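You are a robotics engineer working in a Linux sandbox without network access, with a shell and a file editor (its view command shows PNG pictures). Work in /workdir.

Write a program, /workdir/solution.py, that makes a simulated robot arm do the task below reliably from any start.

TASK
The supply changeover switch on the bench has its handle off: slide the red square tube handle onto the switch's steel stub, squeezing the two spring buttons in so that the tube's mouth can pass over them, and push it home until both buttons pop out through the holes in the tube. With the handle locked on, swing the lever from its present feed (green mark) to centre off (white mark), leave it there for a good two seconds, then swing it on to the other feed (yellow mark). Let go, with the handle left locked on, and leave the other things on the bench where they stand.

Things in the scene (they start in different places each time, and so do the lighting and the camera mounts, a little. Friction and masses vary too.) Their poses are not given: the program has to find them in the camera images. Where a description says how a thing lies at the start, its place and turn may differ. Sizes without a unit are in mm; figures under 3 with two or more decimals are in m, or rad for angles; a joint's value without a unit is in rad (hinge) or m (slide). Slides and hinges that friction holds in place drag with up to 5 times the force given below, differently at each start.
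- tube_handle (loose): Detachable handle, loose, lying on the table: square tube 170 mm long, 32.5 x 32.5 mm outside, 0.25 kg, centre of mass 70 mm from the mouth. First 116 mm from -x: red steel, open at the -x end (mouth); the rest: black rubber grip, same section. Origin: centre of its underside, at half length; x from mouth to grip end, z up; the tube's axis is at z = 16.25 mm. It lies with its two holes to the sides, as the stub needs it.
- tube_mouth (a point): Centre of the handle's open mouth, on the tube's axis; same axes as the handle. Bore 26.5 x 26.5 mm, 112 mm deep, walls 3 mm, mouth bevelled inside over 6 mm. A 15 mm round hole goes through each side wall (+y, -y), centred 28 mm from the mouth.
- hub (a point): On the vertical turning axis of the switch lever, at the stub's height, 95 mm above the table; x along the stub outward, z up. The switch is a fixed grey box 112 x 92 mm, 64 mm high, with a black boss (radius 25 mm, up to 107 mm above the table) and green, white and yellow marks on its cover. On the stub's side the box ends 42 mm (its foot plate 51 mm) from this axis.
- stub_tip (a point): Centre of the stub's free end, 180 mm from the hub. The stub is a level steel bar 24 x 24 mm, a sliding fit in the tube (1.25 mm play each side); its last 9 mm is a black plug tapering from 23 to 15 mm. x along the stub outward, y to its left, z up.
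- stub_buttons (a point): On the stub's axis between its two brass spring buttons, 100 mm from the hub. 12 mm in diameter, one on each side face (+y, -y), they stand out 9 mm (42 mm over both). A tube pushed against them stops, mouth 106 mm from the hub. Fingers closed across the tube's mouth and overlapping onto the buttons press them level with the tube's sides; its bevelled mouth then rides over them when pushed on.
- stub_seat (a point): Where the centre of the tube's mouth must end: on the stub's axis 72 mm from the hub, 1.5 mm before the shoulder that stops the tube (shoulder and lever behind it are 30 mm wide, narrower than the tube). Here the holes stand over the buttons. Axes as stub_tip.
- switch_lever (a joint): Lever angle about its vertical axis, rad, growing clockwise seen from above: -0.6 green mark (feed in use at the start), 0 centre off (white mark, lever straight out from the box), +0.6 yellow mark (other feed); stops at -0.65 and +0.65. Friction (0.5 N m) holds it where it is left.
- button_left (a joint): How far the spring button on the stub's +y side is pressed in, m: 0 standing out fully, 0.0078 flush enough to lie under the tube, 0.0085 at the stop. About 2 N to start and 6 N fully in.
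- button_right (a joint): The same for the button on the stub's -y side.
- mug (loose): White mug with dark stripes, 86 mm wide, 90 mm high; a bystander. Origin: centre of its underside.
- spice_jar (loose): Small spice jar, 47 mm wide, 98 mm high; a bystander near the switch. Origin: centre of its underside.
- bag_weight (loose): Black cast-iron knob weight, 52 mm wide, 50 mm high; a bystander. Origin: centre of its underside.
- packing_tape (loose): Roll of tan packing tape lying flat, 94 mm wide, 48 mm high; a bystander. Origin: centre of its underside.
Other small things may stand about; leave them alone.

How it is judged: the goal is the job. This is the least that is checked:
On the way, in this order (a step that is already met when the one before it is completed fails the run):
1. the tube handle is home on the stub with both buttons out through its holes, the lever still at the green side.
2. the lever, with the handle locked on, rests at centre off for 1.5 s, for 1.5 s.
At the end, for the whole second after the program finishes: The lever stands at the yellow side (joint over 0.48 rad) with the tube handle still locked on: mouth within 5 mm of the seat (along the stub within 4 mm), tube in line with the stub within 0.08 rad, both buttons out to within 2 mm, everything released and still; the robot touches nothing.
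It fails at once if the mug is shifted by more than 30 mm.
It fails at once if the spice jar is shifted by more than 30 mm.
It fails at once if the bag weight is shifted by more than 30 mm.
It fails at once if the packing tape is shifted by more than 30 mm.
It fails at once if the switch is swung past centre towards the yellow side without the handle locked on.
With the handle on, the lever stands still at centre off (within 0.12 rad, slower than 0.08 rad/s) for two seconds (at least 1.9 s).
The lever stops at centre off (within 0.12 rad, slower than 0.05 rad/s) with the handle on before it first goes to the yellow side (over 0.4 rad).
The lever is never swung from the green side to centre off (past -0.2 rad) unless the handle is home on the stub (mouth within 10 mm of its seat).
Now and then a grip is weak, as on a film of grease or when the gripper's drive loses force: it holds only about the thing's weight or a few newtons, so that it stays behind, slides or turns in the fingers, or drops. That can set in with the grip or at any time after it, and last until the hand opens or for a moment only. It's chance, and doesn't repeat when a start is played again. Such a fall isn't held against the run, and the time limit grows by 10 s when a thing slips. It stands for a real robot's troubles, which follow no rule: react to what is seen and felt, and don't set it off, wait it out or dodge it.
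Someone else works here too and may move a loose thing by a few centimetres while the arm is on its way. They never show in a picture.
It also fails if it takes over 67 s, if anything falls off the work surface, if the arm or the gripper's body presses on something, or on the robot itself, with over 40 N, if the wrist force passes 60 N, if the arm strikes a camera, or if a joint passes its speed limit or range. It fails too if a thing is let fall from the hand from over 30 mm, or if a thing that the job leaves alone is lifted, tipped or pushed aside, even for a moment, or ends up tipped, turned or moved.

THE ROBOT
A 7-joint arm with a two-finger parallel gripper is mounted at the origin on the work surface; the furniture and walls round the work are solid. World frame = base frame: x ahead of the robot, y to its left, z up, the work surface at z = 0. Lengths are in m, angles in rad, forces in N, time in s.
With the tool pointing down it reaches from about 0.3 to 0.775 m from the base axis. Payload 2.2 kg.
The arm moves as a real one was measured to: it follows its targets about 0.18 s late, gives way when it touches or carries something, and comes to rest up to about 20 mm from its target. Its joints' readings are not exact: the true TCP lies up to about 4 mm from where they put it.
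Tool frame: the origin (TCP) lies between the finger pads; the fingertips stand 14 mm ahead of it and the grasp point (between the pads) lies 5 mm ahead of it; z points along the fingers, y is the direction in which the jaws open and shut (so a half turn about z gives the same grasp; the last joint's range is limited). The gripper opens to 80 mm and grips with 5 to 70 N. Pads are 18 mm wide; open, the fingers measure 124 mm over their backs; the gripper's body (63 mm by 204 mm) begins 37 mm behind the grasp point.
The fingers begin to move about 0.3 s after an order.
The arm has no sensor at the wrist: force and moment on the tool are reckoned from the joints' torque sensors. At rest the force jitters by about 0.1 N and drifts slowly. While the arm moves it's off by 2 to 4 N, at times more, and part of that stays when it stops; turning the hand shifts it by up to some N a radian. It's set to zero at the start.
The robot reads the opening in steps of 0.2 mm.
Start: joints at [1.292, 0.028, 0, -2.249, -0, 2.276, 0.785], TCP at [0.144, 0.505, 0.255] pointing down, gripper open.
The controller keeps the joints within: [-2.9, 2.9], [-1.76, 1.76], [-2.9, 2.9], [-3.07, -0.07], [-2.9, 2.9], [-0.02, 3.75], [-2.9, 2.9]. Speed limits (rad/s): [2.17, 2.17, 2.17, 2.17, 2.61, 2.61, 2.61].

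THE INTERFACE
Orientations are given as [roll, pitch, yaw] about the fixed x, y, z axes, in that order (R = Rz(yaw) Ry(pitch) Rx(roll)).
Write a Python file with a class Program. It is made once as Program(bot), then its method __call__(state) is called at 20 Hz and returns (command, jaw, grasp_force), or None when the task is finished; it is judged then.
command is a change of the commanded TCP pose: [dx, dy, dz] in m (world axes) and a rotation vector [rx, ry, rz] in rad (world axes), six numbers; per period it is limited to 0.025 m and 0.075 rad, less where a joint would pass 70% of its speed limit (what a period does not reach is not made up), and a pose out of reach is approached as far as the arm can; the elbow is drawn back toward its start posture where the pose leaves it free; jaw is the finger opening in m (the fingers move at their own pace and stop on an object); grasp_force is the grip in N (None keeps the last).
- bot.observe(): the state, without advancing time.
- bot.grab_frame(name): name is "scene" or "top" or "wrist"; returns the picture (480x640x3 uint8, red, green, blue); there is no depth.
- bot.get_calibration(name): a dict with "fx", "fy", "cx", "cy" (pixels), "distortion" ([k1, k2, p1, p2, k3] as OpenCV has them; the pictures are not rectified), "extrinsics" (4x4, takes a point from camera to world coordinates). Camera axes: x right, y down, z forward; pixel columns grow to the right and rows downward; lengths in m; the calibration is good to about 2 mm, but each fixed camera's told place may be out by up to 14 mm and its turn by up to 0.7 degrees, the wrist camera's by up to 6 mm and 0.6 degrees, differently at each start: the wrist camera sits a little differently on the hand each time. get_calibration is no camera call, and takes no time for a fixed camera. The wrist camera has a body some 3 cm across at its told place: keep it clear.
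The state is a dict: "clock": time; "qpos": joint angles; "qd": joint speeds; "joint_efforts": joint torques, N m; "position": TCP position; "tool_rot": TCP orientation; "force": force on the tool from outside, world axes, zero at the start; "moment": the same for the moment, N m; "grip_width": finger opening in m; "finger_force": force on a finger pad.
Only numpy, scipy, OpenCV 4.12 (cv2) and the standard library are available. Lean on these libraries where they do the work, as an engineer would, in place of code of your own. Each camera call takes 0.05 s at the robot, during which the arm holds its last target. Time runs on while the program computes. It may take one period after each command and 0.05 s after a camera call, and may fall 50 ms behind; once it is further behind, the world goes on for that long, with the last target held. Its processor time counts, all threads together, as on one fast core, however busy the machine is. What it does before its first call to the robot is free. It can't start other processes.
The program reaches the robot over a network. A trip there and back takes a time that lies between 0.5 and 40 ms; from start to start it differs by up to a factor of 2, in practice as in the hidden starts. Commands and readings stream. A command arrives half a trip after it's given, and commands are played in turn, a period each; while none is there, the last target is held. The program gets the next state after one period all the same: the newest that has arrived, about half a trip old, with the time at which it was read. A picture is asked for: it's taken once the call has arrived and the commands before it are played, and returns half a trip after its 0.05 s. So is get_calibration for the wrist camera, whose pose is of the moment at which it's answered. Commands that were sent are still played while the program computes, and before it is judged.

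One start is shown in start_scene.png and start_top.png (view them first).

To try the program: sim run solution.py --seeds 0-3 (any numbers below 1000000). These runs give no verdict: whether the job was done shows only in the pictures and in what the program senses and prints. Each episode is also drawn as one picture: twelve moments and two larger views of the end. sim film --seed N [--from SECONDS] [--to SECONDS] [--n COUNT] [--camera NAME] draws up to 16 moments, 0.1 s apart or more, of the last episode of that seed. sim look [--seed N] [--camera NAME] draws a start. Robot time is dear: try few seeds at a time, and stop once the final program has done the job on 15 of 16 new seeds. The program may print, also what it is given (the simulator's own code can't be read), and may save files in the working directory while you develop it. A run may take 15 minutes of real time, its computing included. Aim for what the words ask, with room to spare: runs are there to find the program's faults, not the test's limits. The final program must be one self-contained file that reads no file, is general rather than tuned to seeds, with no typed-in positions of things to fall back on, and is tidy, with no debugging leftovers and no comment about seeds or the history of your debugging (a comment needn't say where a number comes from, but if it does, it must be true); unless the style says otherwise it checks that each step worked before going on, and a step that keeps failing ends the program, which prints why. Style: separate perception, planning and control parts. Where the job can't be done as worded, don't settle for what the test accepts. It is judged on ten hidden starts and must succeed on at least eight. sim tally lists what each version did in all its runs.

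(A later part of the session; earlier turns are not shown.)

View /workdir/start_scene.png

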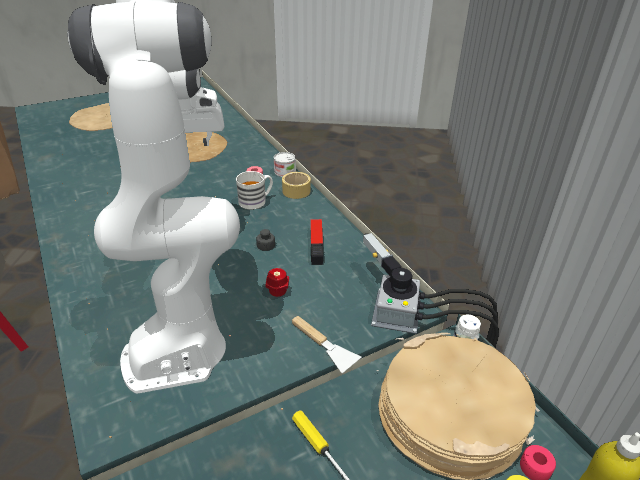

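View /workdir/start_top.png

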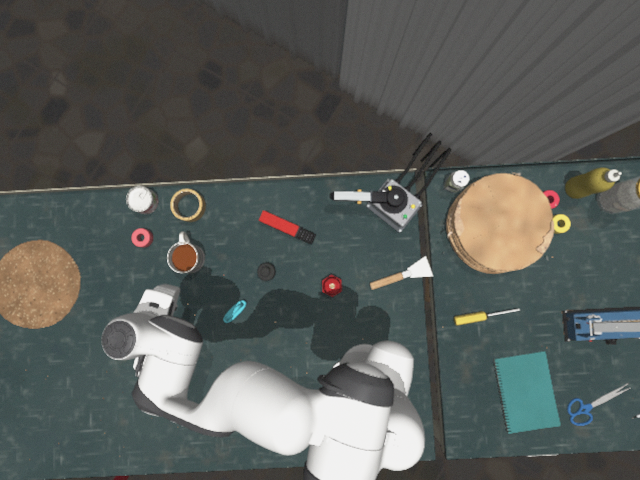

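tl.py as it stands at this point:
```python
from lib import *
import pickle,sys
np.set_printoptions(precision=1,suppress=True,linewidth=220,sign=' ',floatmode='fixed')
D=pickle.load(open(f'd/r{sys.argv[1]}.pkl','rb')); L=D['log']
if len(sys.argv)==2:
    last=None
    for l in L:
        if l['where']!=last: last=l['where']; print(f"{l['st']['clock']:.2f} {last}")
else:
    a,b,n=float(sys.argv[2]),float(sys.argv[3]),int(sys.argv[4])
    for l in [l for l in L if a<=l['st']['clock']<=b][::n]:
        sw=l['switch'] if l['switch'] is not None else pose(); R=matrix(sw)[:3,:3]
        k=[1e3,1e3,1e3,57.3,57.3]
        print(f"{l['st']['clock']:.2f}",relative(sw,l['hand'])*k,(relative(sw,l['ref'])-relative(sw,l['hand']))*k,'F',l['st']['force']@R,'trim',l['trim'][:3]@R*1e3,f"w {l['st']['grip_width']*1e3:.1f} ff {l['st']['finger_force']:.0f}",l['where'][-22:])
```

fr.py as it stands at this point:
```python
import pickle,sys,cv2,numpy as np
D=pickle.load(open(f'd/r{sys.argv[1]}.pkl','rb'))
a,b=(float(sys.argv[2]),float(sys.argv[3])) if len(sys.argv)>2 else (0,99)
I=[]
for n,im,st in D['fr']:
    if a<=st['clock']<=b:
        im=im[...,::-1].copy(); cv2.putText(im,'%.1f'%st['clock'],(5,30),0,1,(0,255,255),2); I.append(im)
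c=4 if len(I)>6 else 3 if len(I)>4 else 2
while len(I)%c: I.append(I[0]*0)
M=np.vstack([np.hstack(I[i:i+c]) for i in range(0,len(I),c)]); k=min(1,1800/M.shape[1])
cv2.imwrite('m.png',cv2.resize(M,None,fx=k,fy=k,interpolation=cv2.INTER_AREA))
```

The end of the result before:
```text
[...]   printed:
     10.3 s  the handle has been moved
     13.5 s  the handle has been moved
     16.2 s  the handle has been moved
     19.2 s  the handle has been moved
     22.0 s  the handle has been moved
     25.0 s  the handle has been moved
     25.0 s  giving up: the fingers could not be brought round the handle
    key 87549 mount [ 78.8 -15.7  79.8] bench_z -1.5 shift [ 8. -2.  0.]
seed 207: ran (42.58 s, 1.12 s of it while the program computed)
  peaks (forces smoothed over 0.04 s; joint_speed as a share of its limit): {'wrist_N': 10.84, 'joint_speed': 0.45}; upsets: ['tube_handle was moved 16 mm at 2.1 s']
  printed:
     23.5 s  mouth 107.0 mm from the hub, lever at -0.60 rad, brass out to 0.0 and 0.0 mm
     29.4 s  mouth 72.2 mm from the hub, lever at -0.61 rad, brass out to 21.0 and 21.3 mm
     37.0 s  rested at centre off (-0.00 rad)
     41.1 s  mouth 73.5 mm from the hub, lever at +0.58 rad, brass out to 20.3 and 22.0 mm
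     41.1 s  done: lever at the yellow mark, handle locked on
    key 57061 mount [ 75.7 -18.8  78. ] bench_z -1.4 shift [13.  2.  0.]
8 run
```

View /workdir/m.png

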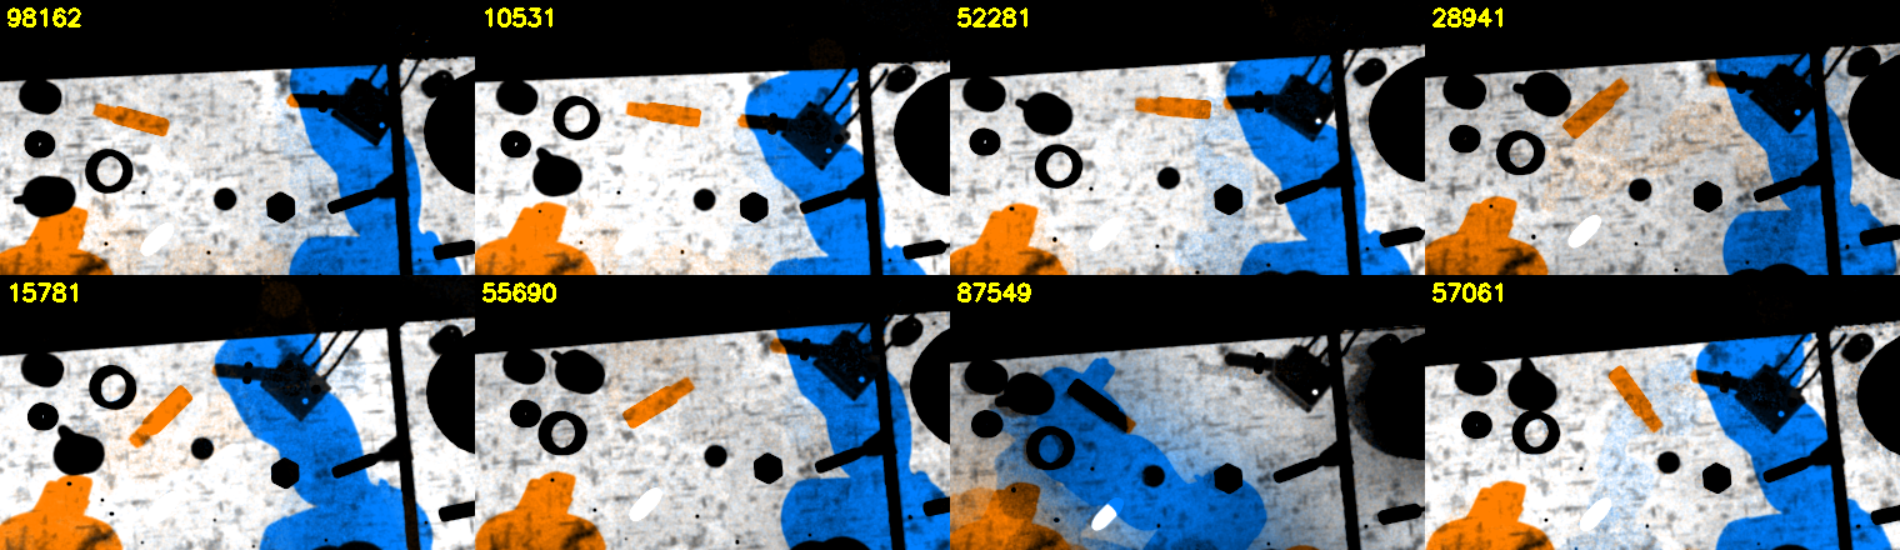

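```bash
cd /workdir; python3 tl.py 15781 9 11 2 | cut -c1-170; python3 tl.py 55690 24 26.2 2 | cut -c1-170; python3 fr.py 87549 6 14;python3 - <<'E'
from lib import *
import pickle
np.set_printoptions(precision=4,suppress=True,linewidth=220)
D=pickle.load(open('d/r87549.pkl','rb'));last=None
for l in D['log']:
    if l['tube'] is not None and (last is None or np.any(last!=l['tube'])): last=l['tube'];print(l['st']['clock'],last,relative(last,l['hand']))
E
```

View /workdir/m.png

```text
9.02 [288.2 105.4 -67.4  49.7   0.0] [-0.4  0.6  0.1 -0.0 -0.0] F [-2.7 -0.6  2.0] trim [ 0.5 -2.3  4.1] w 62.0 ff 0 n_stub/pick/close/wait
9.12 [288.4 105.2 -67.2  49.7   0.0] [-0.6  0.7 -0.0 -0.0 -0.0] F [-2.7 -0.6  1.7] trim [ 0.5 -2.3  4.1] w 62.0 ff 0 n_stub/pick/close/wait
9.22 [288.5 105.2 -67.2  49.7   0.0] [-0.6  0.8 -0.0 -0.0 -0.0] F [-2.7 -0.6  1.6] trim [ 0.5 -2.3  4.1] w 62.0 ff 0 n_stub/pick/close/wait
9.32 [288.5 105.2 -67.2  49.7   0.0] [-0.7  0.8 -0.0 -0.0 -0.0] F [-2.6 -0.6  1.6] trim [ 0.5 -2.3  4.1] w 55.2 ff 0 n_stub/pick/close/wait
9.42 [288.5 105.2 -67.2  49.7   0.0] [-0.7  0.8 -0.1 -0.0 -0.0] F [-2.6 -0.6  1.6] trim [ 0.5 -2.3  4.1] w 45.4 ff 0 n_stub/pick/close/wait
9.52 [288.5 105.2 -67.2  49.7   0.0] [-0.7  0.8 -0.1 -0.0 -0.0] F [-2.7 -0.7  1.6] trim [ 0.5 -2.3  4.1] w 35.4 ff 0 n_stub/pick/close/wait
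9.62 [288.5 105.1 -67.2  49.7   0.0] [-0.7  0.8 -0.0 -0.0 -0.0] F [-3.3 -0.4  2.1] trim [ 0.5 -2.3  4.1] w 32.2 ff 60 n_stub/pick/close/wait
9.72 [288.5 105.1 -67.2  49.7   0.0] [-0.7  0.8  0.3 -0.0 -0.0] F [-3.3 -0.5  2.2] trim [ 0.4 -2.2  4.1] w 32.2 ff 60 put_on_stub/pick/move
9.82 [288.5 105.1 -67.2  49.7   0.0] [-0.7  0.8  2.9 -0.0 -0.0] F [-3.0 -0.7  1.8] trim [ 0.2 -2.0  4.1] w 32.5 ff 20 put_on_stub/pick/move
9.92 [288.6 105.1 -67.2  49.7   0.0] [-0.7  0.8  7.5 -0.0 -0.0] F [-2.7 -0.8  0.4] trim [ 0.1 -1.8  4.1] w 32.5 ff 19 put_on_stub/pick/move
10.02 [288.5 105.2 -66.8  49.7   0.0] [-0.6  0.8 11.1 -0.0 -0.0] F [-2.6 -0.7 -0.8] trim [-0.1 -1.6  4.2] w 32.5 ff 19 put_on_stub/pick/move
10.12 [288.5 105.2 -64.9  49.7   0.0] [-0.6  0.8 11.9 -0.0 -0.0] F [-2.8 -0.7 -1.4] trim [-0.2 -1.5  4.3] w 32.5 ff 19 put_on_stub/pick/move
10.22 [288.4 105.2 -61.3  49.7   0.0] [-0.6  0.8  9.7 -0.0 -0.0] F [-2.5 -1.0 -1.8] trim [-0.3 -1.3  4.4] w 32.5 ff 19 put_on_stub/pick/move
10.32 [288.4 105.1 -57.0  49.7   0.0] [-0.5  0.8  5.7 -0.0 -0.0] F [-1.9 -0.6 -1.6] trim [-0.4 -1.1  4.6] w 32.2 ff 19 put_on_stub/pick/move
10.51 [288.1 105.3 -51.2  49.7   0.1] [-0.3  0.6 -0.0 -0.0 -0.1] F [-1.3 -1.0 -1.8] trim [-0.5 -1.0  4.5] w 32.0 ff 19 put_on_stub/pick/open
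10.61 [287.7 105.6 -50.5  49.7   0.1] [ 0.1  0.4 -0.7 -0.0 -0.1] F [-1.2 -1.0 -1.5] trim [-0.5 -0.9  4.3] w 32.0 ff 19 put_on_stub/pick/open
10.71 [287.6 105.7 -50.5  49.7   0.1] [ 0.2  0.3 -0.7 -0.0 -0.1] F [-1.0 -1.2 -0.8] trim [-0.5 -0.8  4.2] w 32.0 ff 19 put_on_stub/pick/open
10.81 [287.5 105.7 -50.5  49.7   0.1] [ 0.3  0.2 -0.7 -0.0 -0.1] F [-0.9 -1.5 -0.2] trim [-0.4 -0.7  4.0] w 32.2 ff 11 put_on_stub/pick/open
10.91 [287.0 106.1 -50.8  49.7   0.1] [ 0.8 -0.2 -0.5 -0.0 -0.1] F [-1.6 -1.1  0.3] trim [-0.2 -0.8  3.9] w 39.0 ff 0 put_on_stub/pick/open
24.01 [106.1   1.9   7.9  -0.0   0.1] [-1.1 -1.8 -2.9  0.0 -0.1] F [ 0.5  1.2  1.9] trim [-0.5 -2.7  3.2] w 79.9 ff 0 lock/take_on_stub/move
24.11 [105.8   0.3   5.1  -0.0   0.1] [-0.8 -0.3 -0.1  0.0 -0.1] F [ 0.9  1.3  1.6] trim [-0.6 -2.7  3.5] w 79.9 ff 0 lock/take_on_stub/move
24.21 [105.7  -0.6   4.1  -0.0   0.1] [-0.7  0.6  0.9  0.0 -0.1] F [ 0.5  1.4  1.7] trim [-0.6 -2.7  3.5] w 79.9 ff 0 ake_on_stub/close/wait
24.31 [105.6  -1.2   4.2  -0.0   0.1] [-0.6  1.2  0.8  0.0 -0.1] F [ 0.4  1.9  1.2] trim [-0.6 -2.7  3.5] w 79.9 ff 0 ake_on_stub/close/wait
24.41 [105.6  -1.5   4.4  -0.0   0.0] [-0.6  1.5  0.6  0.0 -0.0] F [ 0.5  1.4  1.1] trim [-0.6 -2.7  3.5] w 79.9 ff 0 ake_on_stub/close/wait
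24.51 [105.6  -1.7   4.4  -0.0   0.0] [-0.6  1.7  0.6  0.0 -0.0] F [ 0.4  1.5  0.9] trim [-0.6 -2.7  3.5] w 79.9 ff 0 ake_on_stub/close/wait
24.61 [105.5  -1.7   4.4  -0.1   0.0] [-0.5  1.7  0.6  0.1 -0.0] F [ 0.6  1.5  0.9] trim [-0.6 -2.7  3.5] w 73.1 ff 0 ake_on_stub/close/wait
24.71 [105.4  -1.7   4.4  -0.1   0.0] [-0.4  1.7  0.6  0.1 -0.0] F [ 0.6  1.4  0.9] trim [-0.6 -2.7  3.5] w 63.6 ff 0 ake_on_stub/close/wait
24.81 [105.3  -1.7   4.4  -0.1   0.0] [-0.3  1.7  0.6  0.1 -0.0] F [ 0.6  1.4  1.0] trim [-0.6 -2.7  3.5] w 53.6 ff 0 ake_on_stub/close/wait
24.91 [105.2  -1.7   4.4  -0.1   0.0] [-0.2  1.7  0.6  0.1 -0.0] F [ 0.8  4.1  2.0] trim [-0.6 -2.7  3.5] w 43.6 ff 1 ake_on_stub/close/wait
25.01 [105.2  -1.5   4.3  -0.1   0.0] [-0.2  1.5  0.7  0.1 -0.0] F [  1.2  11.6   7.4] trim [-0.6 -2.7  3.5] w 33.6 ff 8 ake_on_stub/close/wait
25.11 [105.2  -1.0   4.3  -0.1   0.0] [-0.2  1.0  0.7  0.1 -0.0] F [ 1.3  4.0  2.0] trim [-0.6 -2.7  3.5] w 31.6 ff 60 ake_on_stub/close/wait
25.21 [105.2  -1.0   4.3  -0.1   0.0] [-2.5  1.0  0.7  0.1 -0.0] F [ 0.7  3.4  1.1] trim [-0.6 -2.7  3.5] w 31.6 ff 60 lock/push_home/press
25.31 [105.2  -1.0   4.3  -0.1   0.0] [ 0.0 -0.0  0.0  0.0 -0.0] F [ 0.8  3.0  0.7] trim [-0.6 -2.7  3.5] w 32.5 ff 6 lock/push_home/wait
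25.41 [105.0  -0.7   4.1  -0.1   0.0] [ 0.2 -0.3  0.2  0.0 -0.0] F [ 0.5  2.0  1.0] trim [-0.6 -2.7  3.5] w 32.5 ff 5 lock/open
25.51 [105.0  -0.7   4.1  -0.1   0.0] [ 0.2 -0.3  0.2  0.0  0.0] F [ 0.7  1.5  0.7] trim [-0.6 -2.7  3.5] w 32.5 ff 5 lock/open
25.61 [105.0  -0.7   4.1  -0.1   0.0] [ 0.2 -0.3  0.2  0.0 -0.0] F [ 0.9  1.4  0.7] trim [-0.6 -2.7  3.5] w 32.5 ff 5 lock/open
25.71 [105.0  -0.7   4.1  -0.1   0.0] [ 0.2 -0.3  0.2  0.0  0.0] F [ 0.8  1.4  0.8] trim [-0.6 -2.7  3.5] w 32.7 ff 4 lock/open
25.81 [105.0  -0.7   4.1  -0.1   0.0] [ 0.2 -0.3  0.2  0.0  0.0] F [ 0.8  2.0  1.2] trim [-0.6 -2.7  3.5] w 39.5 ff 2 lock/open
25.91 [105.0  -0.7   4.1  -0.1   0.0] [ 0.2 -0.3  0.1  0.0  0.0] F [ 0.4  0.1  0.6] trim [-0.6 -2.7  3.5] w 49.0 ff 0 lock/open
26.01 [105.0  -0.7   4.1  -0.1   0.0] [ 0.0  0.5  2.2  0.0 -0.0] F [ 0.6  0.2  0.4] trim [-0.6 -2.8  3.5] w 59.0 ff 0 lock/inspect/move
26.11 [105.0  -0.7   4.2  -0.1   0.0] [-0.7  2.8  8.3  0.0 -0.0] F [ 0.8 -0.1  0.5] trim [-0.5 -2.9  3.5] w 69.0 ff 0 lock/inspect/move
4.775 [ 0.4559  0.4551  0.0148 -2.1817  0.    ] [ 0.3517  0.2779  0.1694 -2.7451  0.0085]
7.7667 [ 0.4557  0.4777  0.0148 -2.2249  0.    ] [ 0.0852  0.0169  0.1483  0.034  -0.0004]
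11.8667 [ 0.4556  0.4773  0.0148 -2.2232  0.    ] [ 0.0704 -0.0009  0.1474 -0.0036 -0.0075]
14.6167 [ 0.4553  0.477   0.0148 -2.2254  0.    ] [ 0.073   0.001   0.1536  0.0012 -0.0021]
17.3667 [ 0.4551  0.477   0.0148 -2.2244  0.    ] [ 0.0733  0.0002  0.1535 -0.0045 -0.0028]
20.3667 [ 0.4553  0.4771  0.0148 -2.224   0.    ] [ 0.0729 -0.0003  0.1533  0.0007 -0.0011]
23.125 [ 0.4551  0.477   0.0148 -2.2257  0.    ] [ 0.0731 -0.0001  0.1535  0.0019 -0.0028]
```

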